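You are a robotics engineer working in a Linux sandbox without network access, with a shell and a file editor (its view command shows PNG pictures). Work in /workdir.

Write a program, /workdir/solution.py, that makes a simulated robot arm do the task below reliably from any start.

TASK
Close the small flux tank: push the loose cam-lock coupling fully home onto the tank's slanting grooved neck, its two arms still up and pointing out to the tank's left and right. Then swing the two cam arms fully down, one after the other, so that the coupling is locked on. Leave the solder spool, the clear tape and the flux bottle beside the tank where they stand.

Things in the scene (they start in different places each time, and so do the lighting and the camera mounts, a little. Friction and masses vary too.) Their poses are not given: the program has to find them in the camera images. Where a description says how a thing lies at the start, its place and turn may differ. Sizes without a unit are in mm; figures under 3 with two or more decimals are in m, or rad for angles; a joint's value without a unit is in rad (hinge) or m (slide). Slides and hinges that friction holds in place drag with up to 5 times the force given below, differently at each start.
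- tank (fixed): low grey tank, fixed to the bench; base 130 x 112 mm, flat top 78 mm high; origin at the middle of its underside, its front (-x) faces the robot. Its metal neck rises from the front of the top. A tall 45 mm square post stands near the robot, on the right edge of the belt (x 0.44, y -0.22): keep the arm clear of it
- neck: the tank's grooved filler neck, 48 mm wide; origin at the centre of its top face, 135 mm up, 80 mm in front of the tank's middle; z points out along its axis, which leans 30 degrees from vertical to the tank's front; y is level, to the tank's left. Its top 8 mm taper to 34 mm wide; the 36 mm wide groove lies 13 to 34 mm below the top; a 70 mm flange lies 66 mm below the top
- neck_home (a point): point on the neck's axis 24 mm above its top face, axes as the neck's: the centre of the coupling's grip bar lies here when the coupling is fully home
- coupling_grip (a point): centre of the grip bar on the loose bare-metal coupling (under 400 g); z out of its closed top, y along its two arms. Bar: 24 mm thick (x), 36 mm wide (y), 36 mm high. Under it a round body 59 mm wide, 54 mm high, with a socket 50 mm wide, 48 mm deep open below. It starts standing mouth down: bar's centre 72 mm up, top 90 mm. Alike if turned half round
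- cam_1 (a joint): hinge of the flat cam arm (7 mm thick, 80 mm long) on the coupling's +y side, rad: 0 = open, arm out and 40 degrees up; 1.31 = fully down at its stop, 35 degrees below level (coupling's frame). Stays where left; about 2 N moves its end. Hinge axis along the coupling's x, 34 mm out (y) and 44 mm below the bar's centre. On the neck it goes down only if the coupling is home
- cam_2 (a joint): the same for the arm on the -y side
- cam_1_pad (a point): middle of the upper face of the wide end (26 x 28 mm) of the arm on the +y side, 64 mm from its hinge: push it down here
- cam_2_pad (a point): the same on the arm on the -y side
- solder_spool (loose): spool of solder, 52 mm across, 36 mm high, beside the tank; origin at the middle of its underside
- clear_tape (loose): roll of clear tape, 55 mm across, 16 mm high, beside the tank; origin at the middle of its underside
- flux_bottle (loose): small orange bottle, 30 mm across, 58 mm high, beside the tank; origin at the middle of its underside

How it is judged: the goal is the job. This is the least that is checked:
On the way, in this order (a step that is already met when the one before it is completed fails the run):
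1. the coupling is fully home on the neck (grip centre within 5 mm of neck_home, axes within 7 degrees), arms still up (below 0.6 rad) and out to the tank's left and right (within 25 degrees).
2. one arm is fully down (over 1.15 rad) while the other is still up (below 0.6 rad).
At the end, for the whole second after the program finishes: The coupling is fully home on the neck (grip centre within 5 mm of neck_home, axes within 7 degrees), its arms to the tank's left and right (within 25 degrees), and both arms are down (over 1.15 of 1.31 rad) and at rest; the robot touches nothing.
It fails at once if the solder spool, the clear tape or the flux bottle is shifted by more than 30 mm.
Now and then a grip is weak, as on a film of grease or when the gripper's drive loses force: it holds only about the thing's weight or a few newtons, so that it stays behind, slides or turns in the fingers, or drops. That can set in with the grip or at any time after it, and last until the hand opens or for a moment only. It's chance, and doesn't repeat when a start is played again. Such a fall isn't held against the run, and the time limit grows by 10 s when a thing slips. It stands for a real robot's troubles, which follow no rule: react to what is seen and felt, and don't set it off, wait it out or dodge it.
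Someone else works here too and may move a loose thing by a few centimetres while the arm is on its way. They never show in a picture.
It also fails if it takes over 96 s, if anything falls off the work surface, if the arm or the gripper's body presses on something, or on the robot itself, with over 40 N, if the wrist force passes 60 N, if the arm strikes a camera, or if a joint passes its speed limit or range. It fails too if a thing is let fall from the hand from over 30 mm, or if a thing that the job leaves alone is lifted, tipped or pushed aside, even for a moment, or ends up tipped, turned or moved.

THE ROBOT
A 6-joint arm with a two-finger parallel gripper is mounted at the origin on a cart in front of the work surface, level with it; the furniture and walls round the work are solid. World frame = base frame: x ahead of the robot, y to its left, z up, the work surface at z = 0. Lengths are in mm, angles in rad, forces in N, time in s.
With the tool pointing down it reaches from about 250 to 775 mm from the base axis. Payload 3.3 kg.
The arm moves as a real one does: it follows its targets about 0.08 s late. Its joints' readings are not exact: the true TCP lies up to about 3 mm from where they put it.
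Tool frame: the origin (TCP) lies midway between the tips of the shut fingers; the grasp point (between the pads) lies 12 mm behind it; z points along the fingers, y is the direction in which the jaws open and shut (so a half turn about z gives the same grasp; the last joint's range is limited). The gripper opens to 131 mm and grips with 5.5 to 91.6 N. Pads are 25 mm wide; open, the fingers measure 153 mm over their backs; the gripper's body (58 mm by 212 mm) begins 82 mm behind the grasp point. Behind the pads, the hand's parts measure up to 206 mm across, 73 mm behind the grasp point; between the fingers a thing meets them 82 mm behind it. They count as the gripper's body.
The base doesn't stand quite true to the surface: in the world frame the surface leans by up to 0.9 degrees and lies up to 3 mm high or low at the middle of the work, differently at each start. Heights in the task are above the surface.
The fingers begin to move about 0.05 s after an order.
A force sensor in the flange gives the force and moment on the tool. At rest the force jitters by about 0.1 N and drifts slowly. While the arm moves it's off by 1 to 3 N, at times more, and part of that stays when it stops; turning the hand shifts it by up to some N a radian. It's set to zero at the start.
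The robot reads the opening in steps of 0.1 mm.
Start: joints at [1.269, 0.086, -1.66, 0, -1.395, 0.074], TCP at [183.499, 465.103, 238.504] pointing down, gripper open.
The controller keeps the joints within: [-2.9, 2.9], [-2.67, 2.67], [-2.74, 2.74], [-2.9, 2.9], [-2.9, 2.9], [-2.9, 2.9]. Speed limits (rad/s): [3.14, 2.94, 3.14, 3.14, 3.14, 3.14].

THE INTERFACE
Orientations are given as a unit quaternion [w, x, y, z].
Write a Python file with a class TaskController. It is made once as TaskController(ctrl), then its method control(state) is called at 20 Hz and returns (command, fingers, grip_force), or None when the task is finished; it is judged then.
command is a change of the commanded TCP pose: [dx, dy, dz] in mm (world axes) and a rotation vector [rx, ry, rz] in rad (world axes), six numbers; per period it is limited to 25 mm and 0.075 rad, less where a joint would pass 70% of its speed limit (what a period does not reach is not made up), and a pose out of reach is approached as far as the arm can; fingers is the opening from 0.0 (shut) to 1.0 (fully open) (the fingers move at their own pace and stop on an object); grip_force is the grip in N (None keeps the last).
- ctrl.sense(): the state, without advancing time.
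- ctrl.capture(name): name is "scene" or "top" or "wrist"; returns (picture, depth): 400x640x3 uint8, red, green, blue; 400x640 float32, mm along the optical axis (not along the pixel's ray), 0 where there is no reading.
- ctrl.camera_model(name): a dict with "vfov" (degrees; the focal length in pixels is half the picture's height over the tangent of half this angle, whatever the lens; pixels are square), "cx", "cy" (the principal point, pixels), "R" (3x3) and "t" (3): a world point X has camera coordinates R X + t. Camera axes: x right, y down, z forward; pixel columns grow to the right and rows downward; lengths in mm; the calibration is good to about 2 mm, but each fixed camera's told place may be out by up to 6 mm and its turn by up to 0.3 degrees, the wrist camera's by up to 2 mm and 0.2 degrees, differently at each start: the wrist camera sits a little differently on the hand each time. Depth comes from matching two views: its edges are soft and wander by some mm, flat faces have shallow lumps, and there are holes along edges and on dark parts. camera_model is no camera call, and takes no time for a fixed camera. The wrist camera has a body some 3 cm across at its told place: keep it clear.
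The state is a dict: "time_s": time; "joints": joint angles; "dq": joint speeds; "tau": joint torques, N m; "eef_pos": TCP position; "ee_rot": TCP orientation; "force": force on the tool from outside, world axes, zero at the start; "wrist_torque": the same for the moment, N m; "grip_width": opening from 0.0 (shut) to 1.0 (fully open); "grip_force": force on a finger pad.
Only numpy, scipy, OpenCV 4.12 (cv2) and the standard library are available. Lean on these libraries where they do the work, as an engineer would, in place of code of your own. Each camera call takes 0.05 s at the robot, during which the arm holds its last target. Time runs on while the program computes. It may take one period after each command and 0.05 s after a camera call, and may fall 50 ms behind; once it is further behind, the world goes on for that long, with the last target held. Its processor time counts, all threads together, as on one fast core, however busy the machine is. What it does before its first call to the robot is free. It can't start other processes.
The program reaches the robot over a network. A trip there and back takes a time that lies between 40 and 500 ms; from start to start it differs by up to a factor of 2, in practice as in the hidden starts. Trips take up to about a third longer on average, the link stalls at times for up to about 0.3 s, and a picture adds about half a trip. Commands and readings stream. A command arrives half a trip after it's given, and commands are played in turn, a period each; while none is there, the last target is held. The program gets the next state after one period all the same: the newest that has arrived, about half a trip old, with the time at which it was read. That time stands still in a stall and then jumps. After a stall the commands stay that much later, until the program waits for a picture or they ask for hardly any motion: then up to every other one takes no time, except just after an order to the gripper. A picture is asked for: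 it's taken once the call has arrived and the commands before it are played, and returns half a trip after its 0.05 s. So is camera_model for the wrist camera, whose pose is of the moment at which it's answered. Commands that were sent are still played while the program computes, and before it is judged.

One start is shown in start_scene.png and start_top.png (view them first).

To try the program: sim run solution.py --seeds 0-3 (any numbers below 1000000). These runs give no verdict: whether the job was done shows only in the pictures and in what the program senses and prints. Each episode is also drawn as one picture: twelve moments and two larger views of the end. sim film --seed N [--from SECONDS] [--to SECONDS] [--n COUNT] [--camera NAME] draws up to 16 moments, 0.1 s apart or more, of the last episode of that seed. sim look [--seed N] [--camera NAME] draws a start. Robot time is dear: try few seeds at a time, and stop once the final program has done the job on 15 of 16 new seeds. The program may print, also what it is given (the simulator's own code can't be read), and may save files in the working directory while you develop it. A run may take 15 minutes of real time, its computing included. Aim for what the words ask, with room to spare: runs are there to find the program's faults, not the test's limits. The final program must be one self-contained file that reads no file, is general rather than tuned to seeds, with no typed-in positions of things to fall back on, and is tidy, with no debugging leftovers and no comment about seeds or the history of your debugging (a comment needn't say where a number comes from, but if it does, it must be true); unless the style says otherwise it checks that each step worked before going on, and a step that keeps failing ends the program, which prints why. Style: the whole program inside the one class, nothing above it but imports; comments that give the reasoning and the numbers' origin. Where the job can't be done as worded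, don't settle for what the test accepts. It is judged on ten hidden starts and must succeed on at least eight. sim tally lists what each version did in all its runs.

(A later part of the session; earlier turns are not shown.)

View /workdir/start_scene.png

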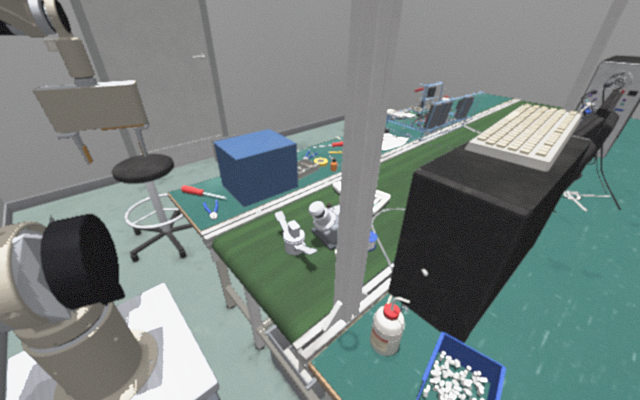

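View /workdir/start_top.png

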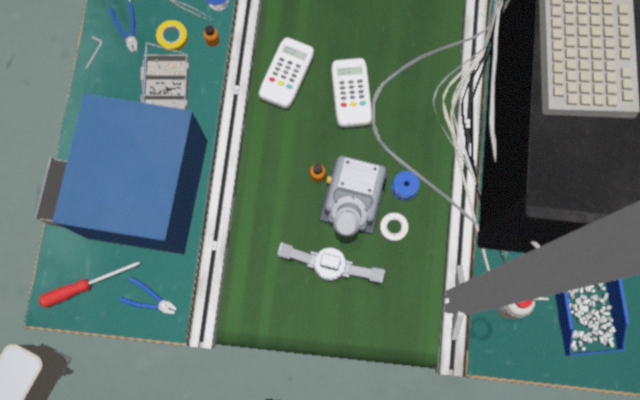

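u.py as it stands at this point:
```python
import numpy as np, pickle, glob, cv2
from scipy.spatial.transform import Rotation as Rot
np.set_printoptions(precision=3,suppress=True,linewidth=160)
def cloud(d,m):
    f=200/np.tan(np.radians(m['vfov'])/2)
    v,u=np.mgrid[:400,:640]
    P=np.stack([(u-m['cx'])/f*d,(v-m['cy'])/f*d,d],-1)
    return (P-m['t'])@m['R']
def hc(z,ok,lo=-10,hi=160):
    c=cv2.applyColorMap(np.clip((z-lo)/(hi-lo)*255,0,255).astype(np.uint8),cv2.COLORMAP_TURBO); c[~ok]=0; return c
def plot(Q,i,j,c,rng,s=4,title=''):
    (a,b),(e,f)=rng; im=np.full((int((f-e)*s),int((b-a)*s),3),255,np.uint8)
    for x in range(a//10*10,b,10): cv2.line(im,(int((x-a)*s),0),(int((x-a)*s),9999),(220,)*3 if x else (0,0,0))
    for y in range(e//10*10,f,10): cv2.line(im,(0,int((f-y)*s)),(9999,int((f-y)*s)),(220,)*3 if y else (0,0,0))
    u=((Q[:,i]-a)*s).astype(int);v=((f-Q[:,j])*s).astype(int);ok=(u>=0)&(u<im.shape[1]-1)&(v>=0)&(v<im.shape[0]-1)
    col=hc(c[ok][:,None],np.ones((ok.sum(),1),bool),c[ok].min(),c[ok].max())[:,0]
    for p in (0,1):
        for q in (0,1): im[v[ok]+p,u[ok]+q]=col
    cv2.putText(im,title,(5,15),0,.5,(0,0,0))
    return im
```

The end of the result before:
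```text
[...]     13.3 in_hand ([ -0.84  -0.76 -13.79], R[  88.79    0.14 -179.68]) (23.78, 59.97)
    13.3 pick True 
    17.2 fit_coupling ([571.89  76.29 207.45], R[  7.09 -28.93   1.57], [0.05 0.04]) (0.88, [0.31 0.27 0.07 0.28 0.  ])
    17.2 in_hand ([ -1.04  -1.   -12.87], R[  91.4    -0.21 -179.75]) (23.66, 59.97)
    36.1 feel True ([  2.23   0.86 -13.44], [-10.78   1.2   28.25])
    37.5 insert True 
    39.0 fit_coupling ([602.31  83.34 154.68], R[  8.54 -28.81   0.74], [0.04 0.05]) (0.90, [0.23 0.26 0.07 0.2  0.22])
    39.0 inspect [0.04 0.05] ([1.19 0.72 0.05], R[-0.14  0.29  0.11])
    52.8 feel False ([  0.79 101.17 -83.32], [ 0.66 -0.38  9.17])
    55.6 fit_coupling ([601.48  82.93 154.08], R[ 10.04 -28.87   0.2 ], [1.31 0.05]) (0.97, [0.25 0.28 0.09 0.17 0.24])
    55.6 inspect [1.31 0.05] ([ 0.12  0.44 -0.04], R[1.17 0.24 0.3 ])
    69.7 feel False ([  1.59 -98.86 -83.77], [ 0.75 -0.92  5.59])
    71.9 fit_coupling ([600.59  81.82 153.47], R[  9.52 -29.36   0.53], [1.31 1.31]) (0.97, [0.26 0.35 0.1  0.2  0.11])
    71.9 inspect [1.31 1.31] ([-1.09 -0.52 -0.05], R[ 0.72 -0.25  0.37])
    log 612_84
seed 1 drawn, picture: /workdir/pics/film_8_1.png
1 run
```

```bash
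cd /workdir; cat > lg.py <<'E'
from u import *
import sys
np.set_printoptions(precision=1,floatmode='fixed')
log,shots,N,R=pickle.load(open(f'd/r{sys.argv[1]}.pkl','rb'))
a,b,k=float(sys.argv[2]),float(sys.argv[3]),int(sys.argv[4])
H=N+R.apply([0,0,24]);I=R.inv()
for st,p,ph,op in log[::k]:
    if a<=st['time_s']<=b: print('%.2f'%st['time_s'],ph[-12:],I.apply(p-H),I.apply(st['eef_pos']-H),I.apply(st['force']),I.apply(st['wrist_torque']),'%.1f %.0f'%(st['grip_width']*131,st['grip_force']))
E
python3 lg.py 612_84 17 38 4; python3 lg.py 612_84 41 54 6;python3 lg.py 612_84 66 71 4
cat > v5.py <<'E'
from u import *
import sys,solution
log,shots,N,R=pickle.load(open(f'd/r{sys.argv[1]}.pkl','rb'))
class C:
    def capture(s,n): return s.o[1]
    def camera_model(s,n): return s.o[2]
c=C();t=solution.TaskController(c);t.neck_pos=N;t.neck_rot=R
rows=[]
for i,p,e in [(2,[541.14,56.12,72.71],[-18.81,0.7,0.16]),(3,[543.68,56.11,73.26],[-18.8,.56,0]),(4,[543.25,55.85,88.88],[-17.56,.32,.35])]:
    c.o=shots[i];t.state=c.o[3];Q=Rot.from_euler('ZYX',e,degrees=True).inv().apply(t.cloud('')[0]-p)
    A=Q[abs(Q[:,0])<7];B=Q[(Q[:,2]>-58)&(Q[:,2]<30)]
    rows.append(np.hstack([plot(A,1,2,A[:,0],((-110,110),(-75,35))),plot(B,1,0,t.coupling_distances(B,(.04,.04)).min(0).clip(-4,4),((-110,110),(-55,55)))]))
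cv2.imwrite('a.png',np.vstack(rows))
E
python3 v5.py 612_84
```

View /workdir/pics/film_8_1.png

View /workdir/a.png

```text
17.14  [-0.0  0.0 48.0] [ 0.7 -0.0 48.4] [-1.5  1.3 -1.7] [-0.0  1.0  0.0] 23.7 60
18.26 /insert [ 0.9  0.6 41.0] [ 0.3 -0.0 47.8] [-1.3  1.6 -1.8] [0.0 1.0 0.0] 23.7 60
18.46 /insert [ 1.0  1.0 36.1] [-0.1 -0.0 47.7] [-1.6  1.3 -0.9] [ 0.0  1.0 -0.0] 23.7 60
18.62 /insert [ 1.0  1.0 36.1] [ 0.7  0.1 43.5] [-1.5  1.1 -1.3] [0.0 1.0 0.0] 23.7 60
18.84 /insert [ 1.0  1.0 36.1] [-0.9 -0.7 34.3] [-1.4  1.5 -2.2] [0.0 1.0 0.0] 23.7 60
19.06 /insert [ 1.0  1.0 36.1] [-0.8  0.5 34.2] [-1.3  1.0 -1.7] [ 0.0  1.0 -0.0] 23.7 60
19.23 /insert [ 1.0  1.0 36.1] [-0.8  0.9 34.2] [-1.2  0.7 -1.9] [ 0.0  1.0 -0.0] 23.7 60
19.46 /insert [-0.8  1.0 34.2] [-0.8  1.0 34.2] [-0.9  0.7 -1.9] [-0.0  1.0 -0.0] 23.7 60
19.66 /insert/feel [-0.8  1.0 33.8] [-0.2  1.0 34.9] [-1.5  1.0 -1.4] [0.0 1.0 0.0] 23.7 60
19.85 /insert/feel [-0.7  1.0 32.7] [-0.0  1.0 35.2] [-1.4  1.0 -1.8] [0.0 1.0 0.0] 23.7 60
20.05 /insert/feel [-0.7  1.0 32.7] [ 0.0  1.0 35.2] [-1.5  1.1 -1.8] [0.0 1.0 0.0] 23.7 60
20.26 /insert/feel [-0.7  1.0 32.7] [ 1.1  1.1 35.2] [-1.5  1.2 -1.8] [ 0.0  1.0 -0.0] 23.7 60
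20.45 /insert/feel [-0.7  1.0 32.5] [ 1.0  1.1 35.0] [-1.2  1.2 -2.3] [0.0 1.0 0.0] 23.7 60
20.65 /insert/feel [-0.7  1.0 31.5] [ 0.1  1.1 34.0] [-1.3  0.9 -1.7] [ 0.0  1.0 -0.0] 23.7 60
20.85 /insert/feel [-0.7  1.0 31.1] [-0.2  1.0 33.6] [-1.3  0.8 -1.4] [ 0.0  1.0 -0.0] 23.7 60
21.03 /insert/feel [-0.6  1.0 30.3] [-0.2  1.1 32.8] [-1.2  1.2 -1.6] [0.0 1.0 0.0] 23.7 60
21.25 /insert/feel [-0.6  1.0 29.4] [-0.5  1.1 31.9] [-0.9  0.9 -2.1] [ 0.0  1.0 -0.0] 23.7 60
21.46 /insert/feel [-0.6  1.0 29.1] [ 0.3  1.2 31.6] [-1.2  1.4 -1.4] [ 0.0  1.0 -0.0] 23.7 60
21.66 /insert/feel [-0.6  1.0 27.9] [ 0.3  1.2 30.4] [-1.2  1.3 -1.7] [0.0 1.0 0.0] 23.7 60
21.86 /insert/feel [-0.6  1.0 27.8] [ 0.3  1.1 30.3] [-1.2  1.5 -1.3] [ 0.0  1.0 -0.0] 23.7 60
22.06 /insert/feel [-0.5  1.0 26.9] [ 0.6  1.2 29.4] [-1.4  1.1 -1.8] [ 0.0  1.0 -0.0] 23.7 60
22.25 /insert/feel [-0.5  1.0 26.3] [ 0.5  1.2 28.8] [-1.2  1.4 -1.8] [ 0.0  1.0 -0.0] 23.7 60
22.44 /insert/feel [-0.5  1.0 26.2] [ 0.7  1.3 28.7] [-0.9  1.2 -1.5] [ 0.0  1.0 -0.0] 23.7 60
22.66 /insert/feel [-0.5  1.0 24.7] [ 0.3  1.3 27.2] [-1.2  1.4 -1.5] [ 0.0  1.0 -0.0] 23.7 60
22.86 /insert/feel [-0.5  1.0 24.7] [ 0.6  1.3 27.3] [-0.9  1.6 -1.3] [ 0.0  1.0 -0.0] 23.7 60
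23.06 /insert/feel [-0.4  1.0 23.9] [ 0.8  1.4 26.1] [-1.3  1.8 -1.6] [ 0.0  1.0 -0.0] 23.7 60
23.24 /insert/feel [-0.4  1.0 23.1] [ 0.5  1.4 25.7] [-1.1  1.5 -1.4] [ 0.0  1.0 -0.0] 23.7 60
23.45 /insert/feel [-0.4  1.0 22.9] [ 0.8  1.4 25.4] [-0.9  1.9 -1.3] [0.0 1.0 0.0] 23.7 60
23.65 /insert/feel [-0.3  1.0 21.5] [ 0.4  1.4 24.0] [-1.5  1.5 -1.6] [ 0.0  1.0 -0.0] 23.7 60
23.86 /insert/feel [-0.3  1.0 21.5] [ 0.7  1.4 24.2] [-1.7  1.5 -1.6] [ 0.0  1.0 -0.0] 23.7 60
24.05 /insert/feel [-0.3  1.0 20.4] [ 0.7  1.4 22.8] [-1.5  1.5 -1.9] [0.0 1.0 0.0] 23.7 60
24.26 /insert/feel [-0.3  1.0 19.9] [ 0.6  1.1 22.5] [-1.2  1.4 -1.5] [ 0.0  1.0 -0.0] 23.7 60
24.46 /insert/feel [-0.3  1.0 19.6] [ 1.2  1.0 22.1] [-1.3  1.3 -1.4] [ 0.0  1.0 -0.0] 23.7 60
24.66 /insert/feel [-0.2  1.0 18.4] [ 0.7  1.0 20.9] [-1.2  1.3 -2.1] [ 0.0  1.0 -0.0] 23.7 60
24.86 /insert/feel [-0.2  1.0 18.4] [ 0.7  1.0 20.9] [-1.2  1.2 -1.5] [ 0.0  1.0 -0.0] 23.7 60
25.05 /insert/feel [-0.2  1.0 17.1] [ 0.6  1.1 19.6] [-1.2  1.3 -1.9] [ 0.0  1.0 -0.0] 23.7 60
25.24 /insert/feel [-0.2  1.0 16.8] [ 0.8  1.1 19.4] [-0.8  1.4 -1.6] [ 0.0  1.0 -0.0] 23.7 60
25.46 /insert/feel [-0.2  1.0 16.3] [ 1.2  1.1 18.8] [-1.1  1.3 -1.6] [ 0.0  1.0 -0.0] 23.7 60
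25.66 /insert/feel [-0.1  1.0 15.3] [ 0.8  1.1 17.8] [-1.1  1.3 -1.7] [ 0.0  1.0 -0.0] 23.7 60
25.86 /insert/feel [-0.1  1.0 15.3] [ 0.9  1.1 17.8] [-1.1  1.5 -1.6] [ 0.0  1.0 -0.0] 23.7 60
26.05 /insert/feel [-0.1  1.0 13.8] [ 0.7  0.9 16.3] [-0.7  1.0 -2.0] [ 0.0  1.0 -0.0] 23.7 60
26.26 /insert/feel [-0.1  1.0 13.7] [ 1.0  0.8 16.3] [-1.2  1.4 -2.0] [ 0.0  1.0 -0.0] 23.7 60
26.46 /insert/feel [-0.1  1.0 13.3] [ 1.1  0.9 15.4] [-1.2  1.3 -1.8] [0.0 1.0 0.0] 23.7 60
26.65 /insert/feel [-0.0  1.0 12.2] [ 1.0  0.9 14.7] [-1.1  1.1 -1.5] [ 0.0  1.0 -0.0] 23.7 60
26.80 /insert/feel [-0.0  1.0 12.2] [ 1.1  0.9 14.7] [-1.3  1.0 -1.5] [0.0 1.0 0.0] 23.7 60
27.03 /insert/feel [ 0.0  1.0 10.9] [ 1.0  1.0 13.4] [-1.3  1.7 -1.8] [ 0.0  1.0 -0.0] 23.7 60
27.25 /insert/feel [ 0.0  1.0 10.7] [ 1.1  1.0 13.2] [-1.2  1.2 -1.6] [0.0 1.0 0.0] 23.7 60
27.46 /insert/feel [ 0.0  1.0 10.2] [ 1.3  1.0 12.7] [-1.6  1.1 -1.8] [ 0.0  1.0 -0.0] 23.7 60
27.66 /insert/feel [0.1 1.0 9.2] [ 1.1  1.0 11.7] [-1.6  1.1 -1.7] [0.0 1.0 0.0] 23.7 60
27.85 /insert/feel [0.1 1.0 9.1] [ 1.2  1.0 11.6] [-1.4  1.5 -1.6] [ 0.0  1.0 -0.0] 23.7 60
28.02 /insert/feel [0.1 1.0 8.0] [ 1.0  1.0 10.5] [-1.2  1.4 -1.7] [0.0 1.0 0.0] 23.7 60
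28.25 /insert/feel [0.1 1.0 7.7] [ 1.2  1.0 10.2] [-1.2  1.2 -1.8] [ 0.0  1.0 -0.0] 23.7 60
28.46 /insert/feel [0.1 1.0 7.0] [1.4 1.1 9.5] [-1.1  1.0 -1.7] [ 0.0  1.0 -0.0] 23.7 60
28.62 /insert/feel [0.2 1.0 6.2] [1.1 1.1 8.7] [-1.2  1.3 -1.9] [ 0.0  1.0 -0.0] 23.7 60
28.86 /insert/feel [0.2 1.0 6.0] [1.3 1.1 8.5] [-1.0  1.4 -1.5] [ 0.0  1.0 -0.0] 23.7 60
29.04 /insert/feel [0.2 1.0 4.8] [1.2 1.2 7.3] [-1.0  1.5 -2.0] [0.0 1.0 0.0] 23.7 60
29.25 /insert/feel [0.2 1.0 4.6] [1.2 1.2 7.2] [-0.9  1.6 -1.8] [ 0.0  1.0 -0.0] 23.7 60
29.44 /insert/feel [0.3 1.0 3.9] [1.3 1.1 6.4] [-1.3  1.8 -1.9] [0.0 1.0 0.0] 23.7 60
29.66 /insert/feel [0.3 1.0 3.2] [1.3 0.9 5.7] [-0.8  1.4 -1.8] [0.0 1.0 0.0] 23.7 60
29.86 /insert/feel [0.3 1.0 2.7] [1.3 0.9 5.2] [-0.7  1.5 -1.6] [ 0.0  1.0 -0.0] 23.7 60
30.06 /insert/feel [0.3 1.0 1.7] [1.4 1.0 4.2] [-1.0  1.3 -1.5] [ 0.0  1.0 -0.0] 23.7 60
30.26 /insert/feel [0.3 1.0 1.6] [1.4 1.0 4.1] [-1.5  1.3 -1.2] [ 0.0  1.0 -0.0] 23.7 60
30.43 /insert/feel [0.4 1.0 0.5] [1.2 1.0 3.0] [-0.8  1.3 -1.9] [ 0.0  1.0 -0.0] 23.7 60
30.66 /insert/feel [0.4 1.0 0.2] [1.4 1.0 2.7] [-1.0  1.6 -1.9] [ 0.0  1.0 -0.0] 23.7 60
30.86 /insert/feel [ 0.4  1.0 -0.7] [1.3 1.1 1.8] [-1.1  1.4 -1.7] [ 0.0  1.0 -0.0] 23.7 60
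31.05 /insert/feel [ 0.4  1.0 -1.3] [1.4 1.1 1.2] [-1.2  1.4 -1.9] [ 0.0  1.0 -0.0] 23.7 60
31.26 /insert/feel [ 0.4  1.0 -1.6] [1.6 1.0 1.0] [-1.0  1.3 -1.4] [0.0 1.0 0.0] 23.7 60
31.46 /insert/feel [ 0.5  1.0 -2.8] [ 1.5  1.1 -0.3] [-1.0  1.3 -1.5] [ 0.0  1.0 -0.0] 23.7 60
31.64 /insert/feel [ 0.5  1.0 -2.8] [ 1.5  1.1 -0.3] [-1.1  1.3 -1.5] [ 0.0  1.0 -0.0] 23.7 60
31.86 /insert/feel [ 0.5  1.0 -3.7] [ 1.5  1.1 -1.2] [-1.7  1.1 -1.0] [ 0.0  1.0 -0.0] 23.7 60
32.06 /insert/feel [ 0.5  1.0 -4.3] [ 1.5  1.2 -1.8] [-1.3  1.3 -1.6] [0.0 1.0 0.0] 23.7 60
32.26 /insert/feel [ 0.5  1.0 -4.6] [ 1.7  0.9 -2.1] [-1.4  1.4 -1.4] [ 0.0  1.0 -0.0] 23.7 60
32.46 /insert/feel [ 0.6  1.0 -5.8] [ 1.6  0.9 -3.3] [-1.3  1.8 -1.4] [ 0.0  1.0 -0.0] 23.7 60
32.65 /insert/feel [ 0.6  1.0 -5.9] [ 1.5  0.9 -3.4] [-1.5  1.4 -1.1] [ 0.0  1.0 -0.0] 23.7 60
32.85 /insert/feel [ 0.6  1.0 -7.1] [ 1.7  0.9 -4.6] [-1.2  1.4 -1.4] [ 0.0  1.0 -0.0] 23.7 60
33.06 /insert/feel [ 0.6  1.0 -7.4] [ 1.6  0.9 -4.9] [-1.2  1.3 -1.5] [ 0.0  1.0 -0.0] 23.7 60
33.26 /insert/feel [ 0.7  1.0 -8.1] [ 1.8  1.0 -5.7] [-0.8  1.3 -1.3] [ 0.0  1.0 -0.0] 23.7 60
33.46 /insert/feel [ 0.7  1.0 -8.9] [ 1.6  1.0 -6.4] [-1.3  1.2 -1.5] [ 0.0  1.0 -0.0] 23.7 60
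33.64 /insert/feel [ 0.7  1.0 -9.0] [ 1.7  1.0 -6.5] [-0.9  1.2 -0.9] [ 0.0  1.0 -0.0] 23.7 60
33.85 /insert/feel [  0.7   1.0 -10.3] [ 1.7  1.1 -7.8] [-0.9  1.2 -1.9] [ 0.0  1.0 -0.0] 23.7 60
34.06 /insert/feel [  0.7   1.0 -10.4] [ 1.7  1.0 -7.9] [-1.2  1.4 -1.6] [0.0 1.0 0.0] 23.7 60
34.26 /insert/feel [  0.8   1.0 -11.3] [ 1.8  1.0 -8.8] [-1.2  1.2 -1.3] [0.0 1.0 0.0] 23.7 60
34.45 /insert/feel [  0.8   1.0 -11.9] [ 1.8  1.0 -9.4] [-1.4  1.3 -1.4] [ 0.0  1.0 -0.0] 23.7 60
34.66 /insert/feel [  0.8   1.0 -12.3] [ 2.0  1.1 -9.7] [-0.8  1.1 -1.3] [ 0.0  1.0 -0.0] 23.7 60
34.86 /insert/feel [  0.8   1.0 -13.4] [  1.8   1.1 -10.9] [-1.1  1.1 -1.9] [ 0.0  1.0 -0.0] 23.7 60
35.06 /insert/feel [  0.8   1.0 -13.4] [  1.8   1.1 -10.9] [-1.2  1.2 -1.8] [ 0.0  1.0 -0.0] 23.7 60
35.26 /insert/feel [  0.9   1.0 -14.6] [  2.0   1.2 -12.1] [-1.2  1.2 -1.8] [ 0.0  1.0 -0.0] 23.7 60
35.44 /insert/feel [  0.9   1.0 -14.9] [  1.8   1.2 -12.4] [-1.1  1.1 -1.5] [0.0 1.0 0.0] 23.7 60
35.65 /insert/feel [  0.9   1.0 -15.4] [  2.0   0.9 -12.9] [-1.5  1.0 -1.5] [ 0.0  1.0 -0.0] 23.7 60
35.85 /insert/feel [  0.9   1.0 -16.5] [  2.2   0.9 -13.4] [-6.6  2.2 12.3] [0.3 2.3 0.0] 23.7 60
36.06 /insert/feel [  0.8   1.0 -16.6] [  2.2   0.9 -13.4] [-6.7  2.0 16.6] [0.3 2.3 0.0] 23.7 60
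36.26 /insert [  0.8   1.0 -16.6] [  2.4   0.8 -13.5] [-17.6   2.5  47.5] [0.5 4.7 0.0] 23.7 60
36.42 /insert [  0.8   1.0 -16.6] [  2.3   0.8 -13.5] [-17.6   2.5  47.5] [0.5 4.7 0.0] 23.7 60
36.65 /insert [  0.8   1.0 -16.6] [  2.4   0.8 -13.5] [-17.7   2.5  47.3] [0.6 4.7 0.0] 23.7 60
36.86 /insert [  0.8   1.0 -16.6] [  2.3   0.8 -13.5] [-17.7   2.3  47.3] [0.5 4.7 0.0] 23.7 60
37.05 /insert [  0.8   1.0 -16.6] [  3.7   1.0 -14.1] [-0.5  1.2  1.2] [ 0.0  0.7 -0.0] 31.6 0
37.22 /insert [  0.8   1.0 -16.6] [  3.3   1.0 -15.2] [0.3 1.2 0.8] [ 0.0  0.6 -0.0] 53.0 0
37.46 /inspect [  0.8   1.0 -14.8] [  3.3   1.0 -15.3] [0.5 1.4 1.1] [ 0.0  0.6 -0.0] 54.0 0
37.65 /inspect [ 0.8  0.3 20.2] [  3.3   0.9 -15.3] [0.4 1.2 0.9] [ 0.0  0.6 -0.0] 54.0 0
37.85 /inspect [ 0.7 -4.5 66.8] [  3.3   0.9 -15.3] [0.7 1.3 1.0] [0.0 0.6 0.0] 54.0 0
41.20  [ 1.4 77.2  8.8] [ 1.2 78.2 10.4] [0.6 1.1 0.3] [ 0.0  0.6 -0.0] 0.5 0
41.51  [ 1.4 77.2  8.8] [ 1.9 78.4  9.6] [0.3 1.5 1.4] [0.0 0.6 0.0] 0.5 0
41.81 /feel [ 1.8 78.2  8.3] [ 2.0 78.4  9.6] [0.2 1.6 1.6] [0.0 0.6 0.0] 0.5 0
42.10 /feel [ 1.6 77.7  5.6] [ 2.1 78.4  9.6] [0.3 1.3 1.4] [0.0 0.6 0.0] 0.5 0
42.41 /feel [ 1.5 77.4  3.9] [ 2.9 77.4  7.6] [0.2 1.4 1.3] [0.0 0.6 0.0] 0.5 0
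42.69 /feel [ 1.4 78.1  1.7] [ 2.1 77.1  5.7] [0.3 1.4 1.4] [0.0 0.6 0.0] 0.5 0
43.00 /feel [ 1.4 80.3 -1.1] [ 1.4 76.6  2.0] [0.4 0.9 1.0] [0.0 0.6 0.0] 0.5 0
43.31 /feel [ 1.4 82.0 -3.5] [ 2.1 76.7  0.2] [0.1 1.4 1.1] [0.0 0.6 0.0] 0.5 0
43.59 /feel [ 1.4 83.9 -6.5] [ 1.6 80.0 -2.6] [0.3 1.2 1.1] [0.0 0.6 0.0] 0.5 0
43.90 /feel [ 1.4 85.2 -8.8] [ 1.7 82.3 -5.1] [ 0.3 -0.4  1.4] [-0.2  0.6  0.0] 0.5 0
44.21 /feel [  1.3  86.6 -11.4] [ 1.6 83.7 -7.4] [ 0.3 -0.2  1.7] [-0.3  0.6 -0.0] 0.5 0
44.48 /feel [  1.3  88.0 -14.2] [  2.0  85.2 -10.1] [ 0.2 -2.2  5.2] [-0.6  0.6  0.0] 0.5 3
44.80 /feel [  1.3  88.9 -16.5] [  1.8  86.5 -12.4] [ 0.8 -2.4  5.2] [-0.7  0.6  0.0] 0.5 3
45.10 /feel [  1.3  90.1 -19.5] [  1.7  87.9 -15.4] [ 0.3 -1.9  5.4] [-0.6  0.5 -0.0] 0.5 3
45.40 /feel [  1.3  91.0 -22.3] [  1.7  89.1 -18.1] [ 1.0 -1.5  5.8] [-0.5  0.5  0.0] 0.5 3
45.67 /feel [  1.3  91.6 -24.3] [  1.7  89.9 -20.1] [ 0.3 -1.1  5.9] [-0.4  0.5  0.0] 0.5 3
45.99 /feel [  1.3  92.5 -27.7] [  1.6  91.0 -23.5] [0.7 0.1 6.6] [-0.1  0.5 -0.0] 0.5 3
46.30 /feel [  1.3  93.0 -30.0] [  1.7  91.7 -25.9] [0.5 1.4 6.7] [0.1 0.5 0.0] 0.5 3
46.61 /feel [  1.2  93.5 -32.7] [  1.7  92.4 -28.5] [0.7 2.0 7.2] [0.3 0.5 0.0] 0.5 3
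46.89 /feel [  1.2  93.9 -35.7] [  1.7  93.0 -31.6] [0.9 2.9 6.6] [ 0.5  0.5 -0.0] 0.5 3
47.20 /feel [  1.2  94.1 -37.9] [  1.8  93.4 -33.7] [0.4 2.9 7.1] [0.5 0.5 0.0] 0.5 3
47.50 /feel [  1.2  94.9 -41.0] [  1.7  93.9 -36.9] [1.3 3.1 6.9] [0.6 0.5 0.0] 0.5 3
47.79 /feel [  1.2  96.1 -43.5] [  1.8  94.2 -39.4] [1.4 3.5 6.8] [0.5 0.4 0.0] 0.5 3
48.10 /feel [  1.2  97.3 -46.1] [  1.5  94.6 -41.9] [1.5 0.3 6.8] [-0.1  0.4 -0.0] 0.5 3
48.40 /feel [  1.2  98.5 -49.1] [  1.4  94.9 -44.9] [ 1.8 -3.5  8.1] [-1.2  0.4  0.0] 0.5 3
48.71 /feel [  1.2  99.2 -51.5] [  1.4  95.2 -47.2] [ 1.7 -6.4  8.6] [-1.7  0.4  0.0] 0.5 3
49.01 /feel [  1.2 100.0 -54.5] [  1.2  96.2 -50.2] [ 1.9 -6.2  9.1] [-1.6  0.4 -0.0] 0.5 3
49.31 /feel [  1.1 100.5 -57.1] [  1.2  97.0 -52.8] [ 1.4 -6.1  8.9] [-1.7  0.4 -0.0] 0.5 4
49.61 /feel [  1.1 100.9 -59.6] [  1.2  97.8 -55.3] [ 0.5 -4.5  9.3] [-1.3  0.5 -0.0] 0.5 3
49.89 /feel [  1.1 101.2 -62.7] [  1.1  98.5 -58.4] [ 1.1 -4.1  9.5] [-1.2  0.5  0.0] 0.5 3
50.21 /feel [  1.1 101.3 -65.2] [  1.2  98.9 -60.9] [ 0.7 -3.7  9.5] [-1.1  0.5 -0.0] 0.5 3
50.50 /feel [  1.1 101.3 -68.0] [  1.1  99.4 -63.6] [ 1.1 -2.7  9.7] [-0.9  0.5 -0.0] 0.5 3
50.81 /feel [  1.1 101.1 -70.9] [  1.1  99.9 -66.6] [ 1.3 -2.6  9.4] [-0.9  0.5 -0.0] 0.5 3
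51.11 /feel [  1.1 100.9 -73.1] [  1.1 100.3 -68.8] [ 0.8 -2.2  9.4] [-0.9  0.5 -0.0] 0.5 3
51.41 /feel [  1.0 100.5 -76.0] [  1.0 100.9 -71.7] [ 0.9 -1.8  9.1] [-0.8  0.5  0.0] 0.5 3
51.71 /feel [  1.0 100.0 -78.6] [  0.9 101.4 -74.3] [ 0.9 -1.3  9.2] [-0.7  0.5  0.0] 0.5 3
52.01 /feel [  1.0  99.4 -81.1] [  0.8 102.0 -76.7] [ 0.6 -1.5  9.4] [-0.6  0.5 -0.0] 0.5 3
52.31 /feel [  1.0  98.6 -83.9] [  0.7 102.1 -79.6] [ 1.0 -1.2  9.3] [-0.6  0.5  0.0] 0.5 3
52.59 /feel [  1.0  97.9 -85.9] [  0.8 101.6 -81.6] [ 0.8 -0.8  9.3] [-0.5  0.5 -0.0] 0.5 3
52.91  [  1.0  97.6 -74.3] [  0.8 100.8 -84.5] [0.7 0.2 9.0] [-0.4  0.5  0.0] 0.5 3
53.20 /inspect [  1.1  97.5 -57.4] [  0.8 100.3 -86.1] [0.4 1.0 9.8] [-0.2  0.5  0.0] 0.5 3
53.51 /inspect [ 1.1 93.3 -6.8] [  3.5  97.3 -62.9] [0.1 1.7 1.5] [-0.0  0.6  0.0] 0.5 0
53.80 /inspect [ 0.9 70.0 56.0] [ -0.3  94.6 -40.8] [-0.4  1.4 -1.0] [0.0 0.6 0.0] 48.6 0
66.17 /feel [  1.9 -98.5 -55.8] [  1.6 -96.6 -51.5] [0.2 5.6 6.8] [1.0 0.5 0.0] 0.5 2
66.38 /feel [  1.9 -98.8 -57.4] [  1.7 -97.4 -53.2] [0.6 5.3 6.9] [1.0 0.6 0.0] 0.5 2
66.58 /feel [  1.9 -99.1 -59.4] [  1.8 -98.2 -55.2] [0.5 5.5 7.3] [1.0 0.6 0.0] 0.5 2
66.78 /feel [  1.9 -99.4 -61.4] [  1.8 -98.8 -57.2] [0.4 5.4 6.8] [0.9 0.6 0.0] 0.5 2
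66.98 /feel [  1.9 -99.5 -63.0] [  1.8 -99.0 -58.7] [-0.0  4.7  7.3] [0.9 0.6 0.0] 0.5 2
67.17 /feel [  1.9 -99.6 -65.1] [  1.9 -99.4 -60.8] [0.6 4.8 7.1] [0.8 0.6 0.0] 0.5 2
67.38 /feel [  1.9 -99.6 -66.6] [  1.9 -99.5 -62.3] [0.3 3.7 7.1] [0.7 0.6 0.0] 0.5 2
67.58 /feel [  1.9 -99.6 -68.4] [  1.9 -99.8 -64.5] [0.1 4.3 7.2] [0.7 0.6 0.0] 0.5 2
67.78 /feel [  1.9 -99.5 -70.6] [   1.9 -100.0  -66.3] [0.9 4.1 6.7] [0.7 0.5 0.0] 0.5 2
67.97 /feel [  1.9 -99.4 -71.8] [   1.9 -100.1  -67.6] [0.4 3.7 7.4] [0.6 0.6 0.0] 0.5 2
68.18 /feel [  1.9 -99.1 -74.3] [   1.8 -100.5  -70.0] [1.3 3.9 7.2] [0.6 0.5 0.0] 0.5 2
68.38 /feel [  1.8 -99.0 -75.7] [   1.8 -100.7  -71.7] [0.7 3.7 6.8] [ 0.6  0.6 -0.0] 0.5 2
68.58 /feel [  1.8 -98.5 -77.9] [   1.8 -101.0  -73.7] [1.0 2.9 7.1] [0.5 0.5 0.0] 0.5 2
68.76 /feel [  1.8 -98.2 -79.5] [   1.7 -101.3  -75.3] [0.7 2.8 6.9] [0.5 0.5 0.0] 0.5 2
68.98 /feel [  1.8 -97.8 -81.3] [   1.6 -101.6  -77.2] [0.5 3.1 7.1] [ 0.5  0.5 -0.0] 0.5 2
69.15 /feel [  1.8 -97.3 -83.1] [   1.5 -101.3  -78.9] [1.1 2.6 7.0] [ 0.4  0.5 -0.0] 0.5 2
69.36 /feel [  1.8 -96.8 -84.5] [   1.6 -100.8  -80.3] [0.3 1.9 7.7] [ 0.4  0.5 -0.0] 0.5 2
69.58 /feel [  1.7 -96.1 -86.8] [   1.5 -100.0  -82.6] [0.2 1.8 6.8] [0.3 0.5 0.0] 0.5 2
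69.78  [  1.7 -95.8 -83.6] [  1.7 -98.6 -84.1] [ 0.3 -3.2  7.6] [-1.0  0.6 -0.0] 0.5 4
69.97  [  1.8 -95.9 -66.5] [  2.4 -98.1 -85.5] [-1.0 -5.4 17.6] [-1.3  0.9  0.0] 0.5 8
70.18 /inspect [  1.8 -95.9 -56.2] [  2.9 -97.9 -86.2] [-2.1 -5.9 20.6] [-1.3  1.1  0.0] 0.5 10
70.38 /inspect [  1.8 -94.2 -15.4] [  3.4 -96.3 -74.6] [-0.3  2.1  1.5] [0.0 0.6 0.0] 0.5 0
70.56 /inspect [  1.6 -85.9  37.3] [  4.0 -95.2 -61.3] [1.6 0.7 0.6] [-0.0  0.6  0.0] 4.3 0
70.77 /inspect [  1.1 -68.3  77.9] [  0.0 -92.4 -35.4] [ 1.6  1.5 -1.3] [-0.0  0.6  0.0] 47.4 0
70.96 /inspect [  0.5 -45.4  97.0] [  1.7 -89.2  16.0] [-0.1 -2.0  0.6] [-0.1  0.6  0.0] 53.9 0
```

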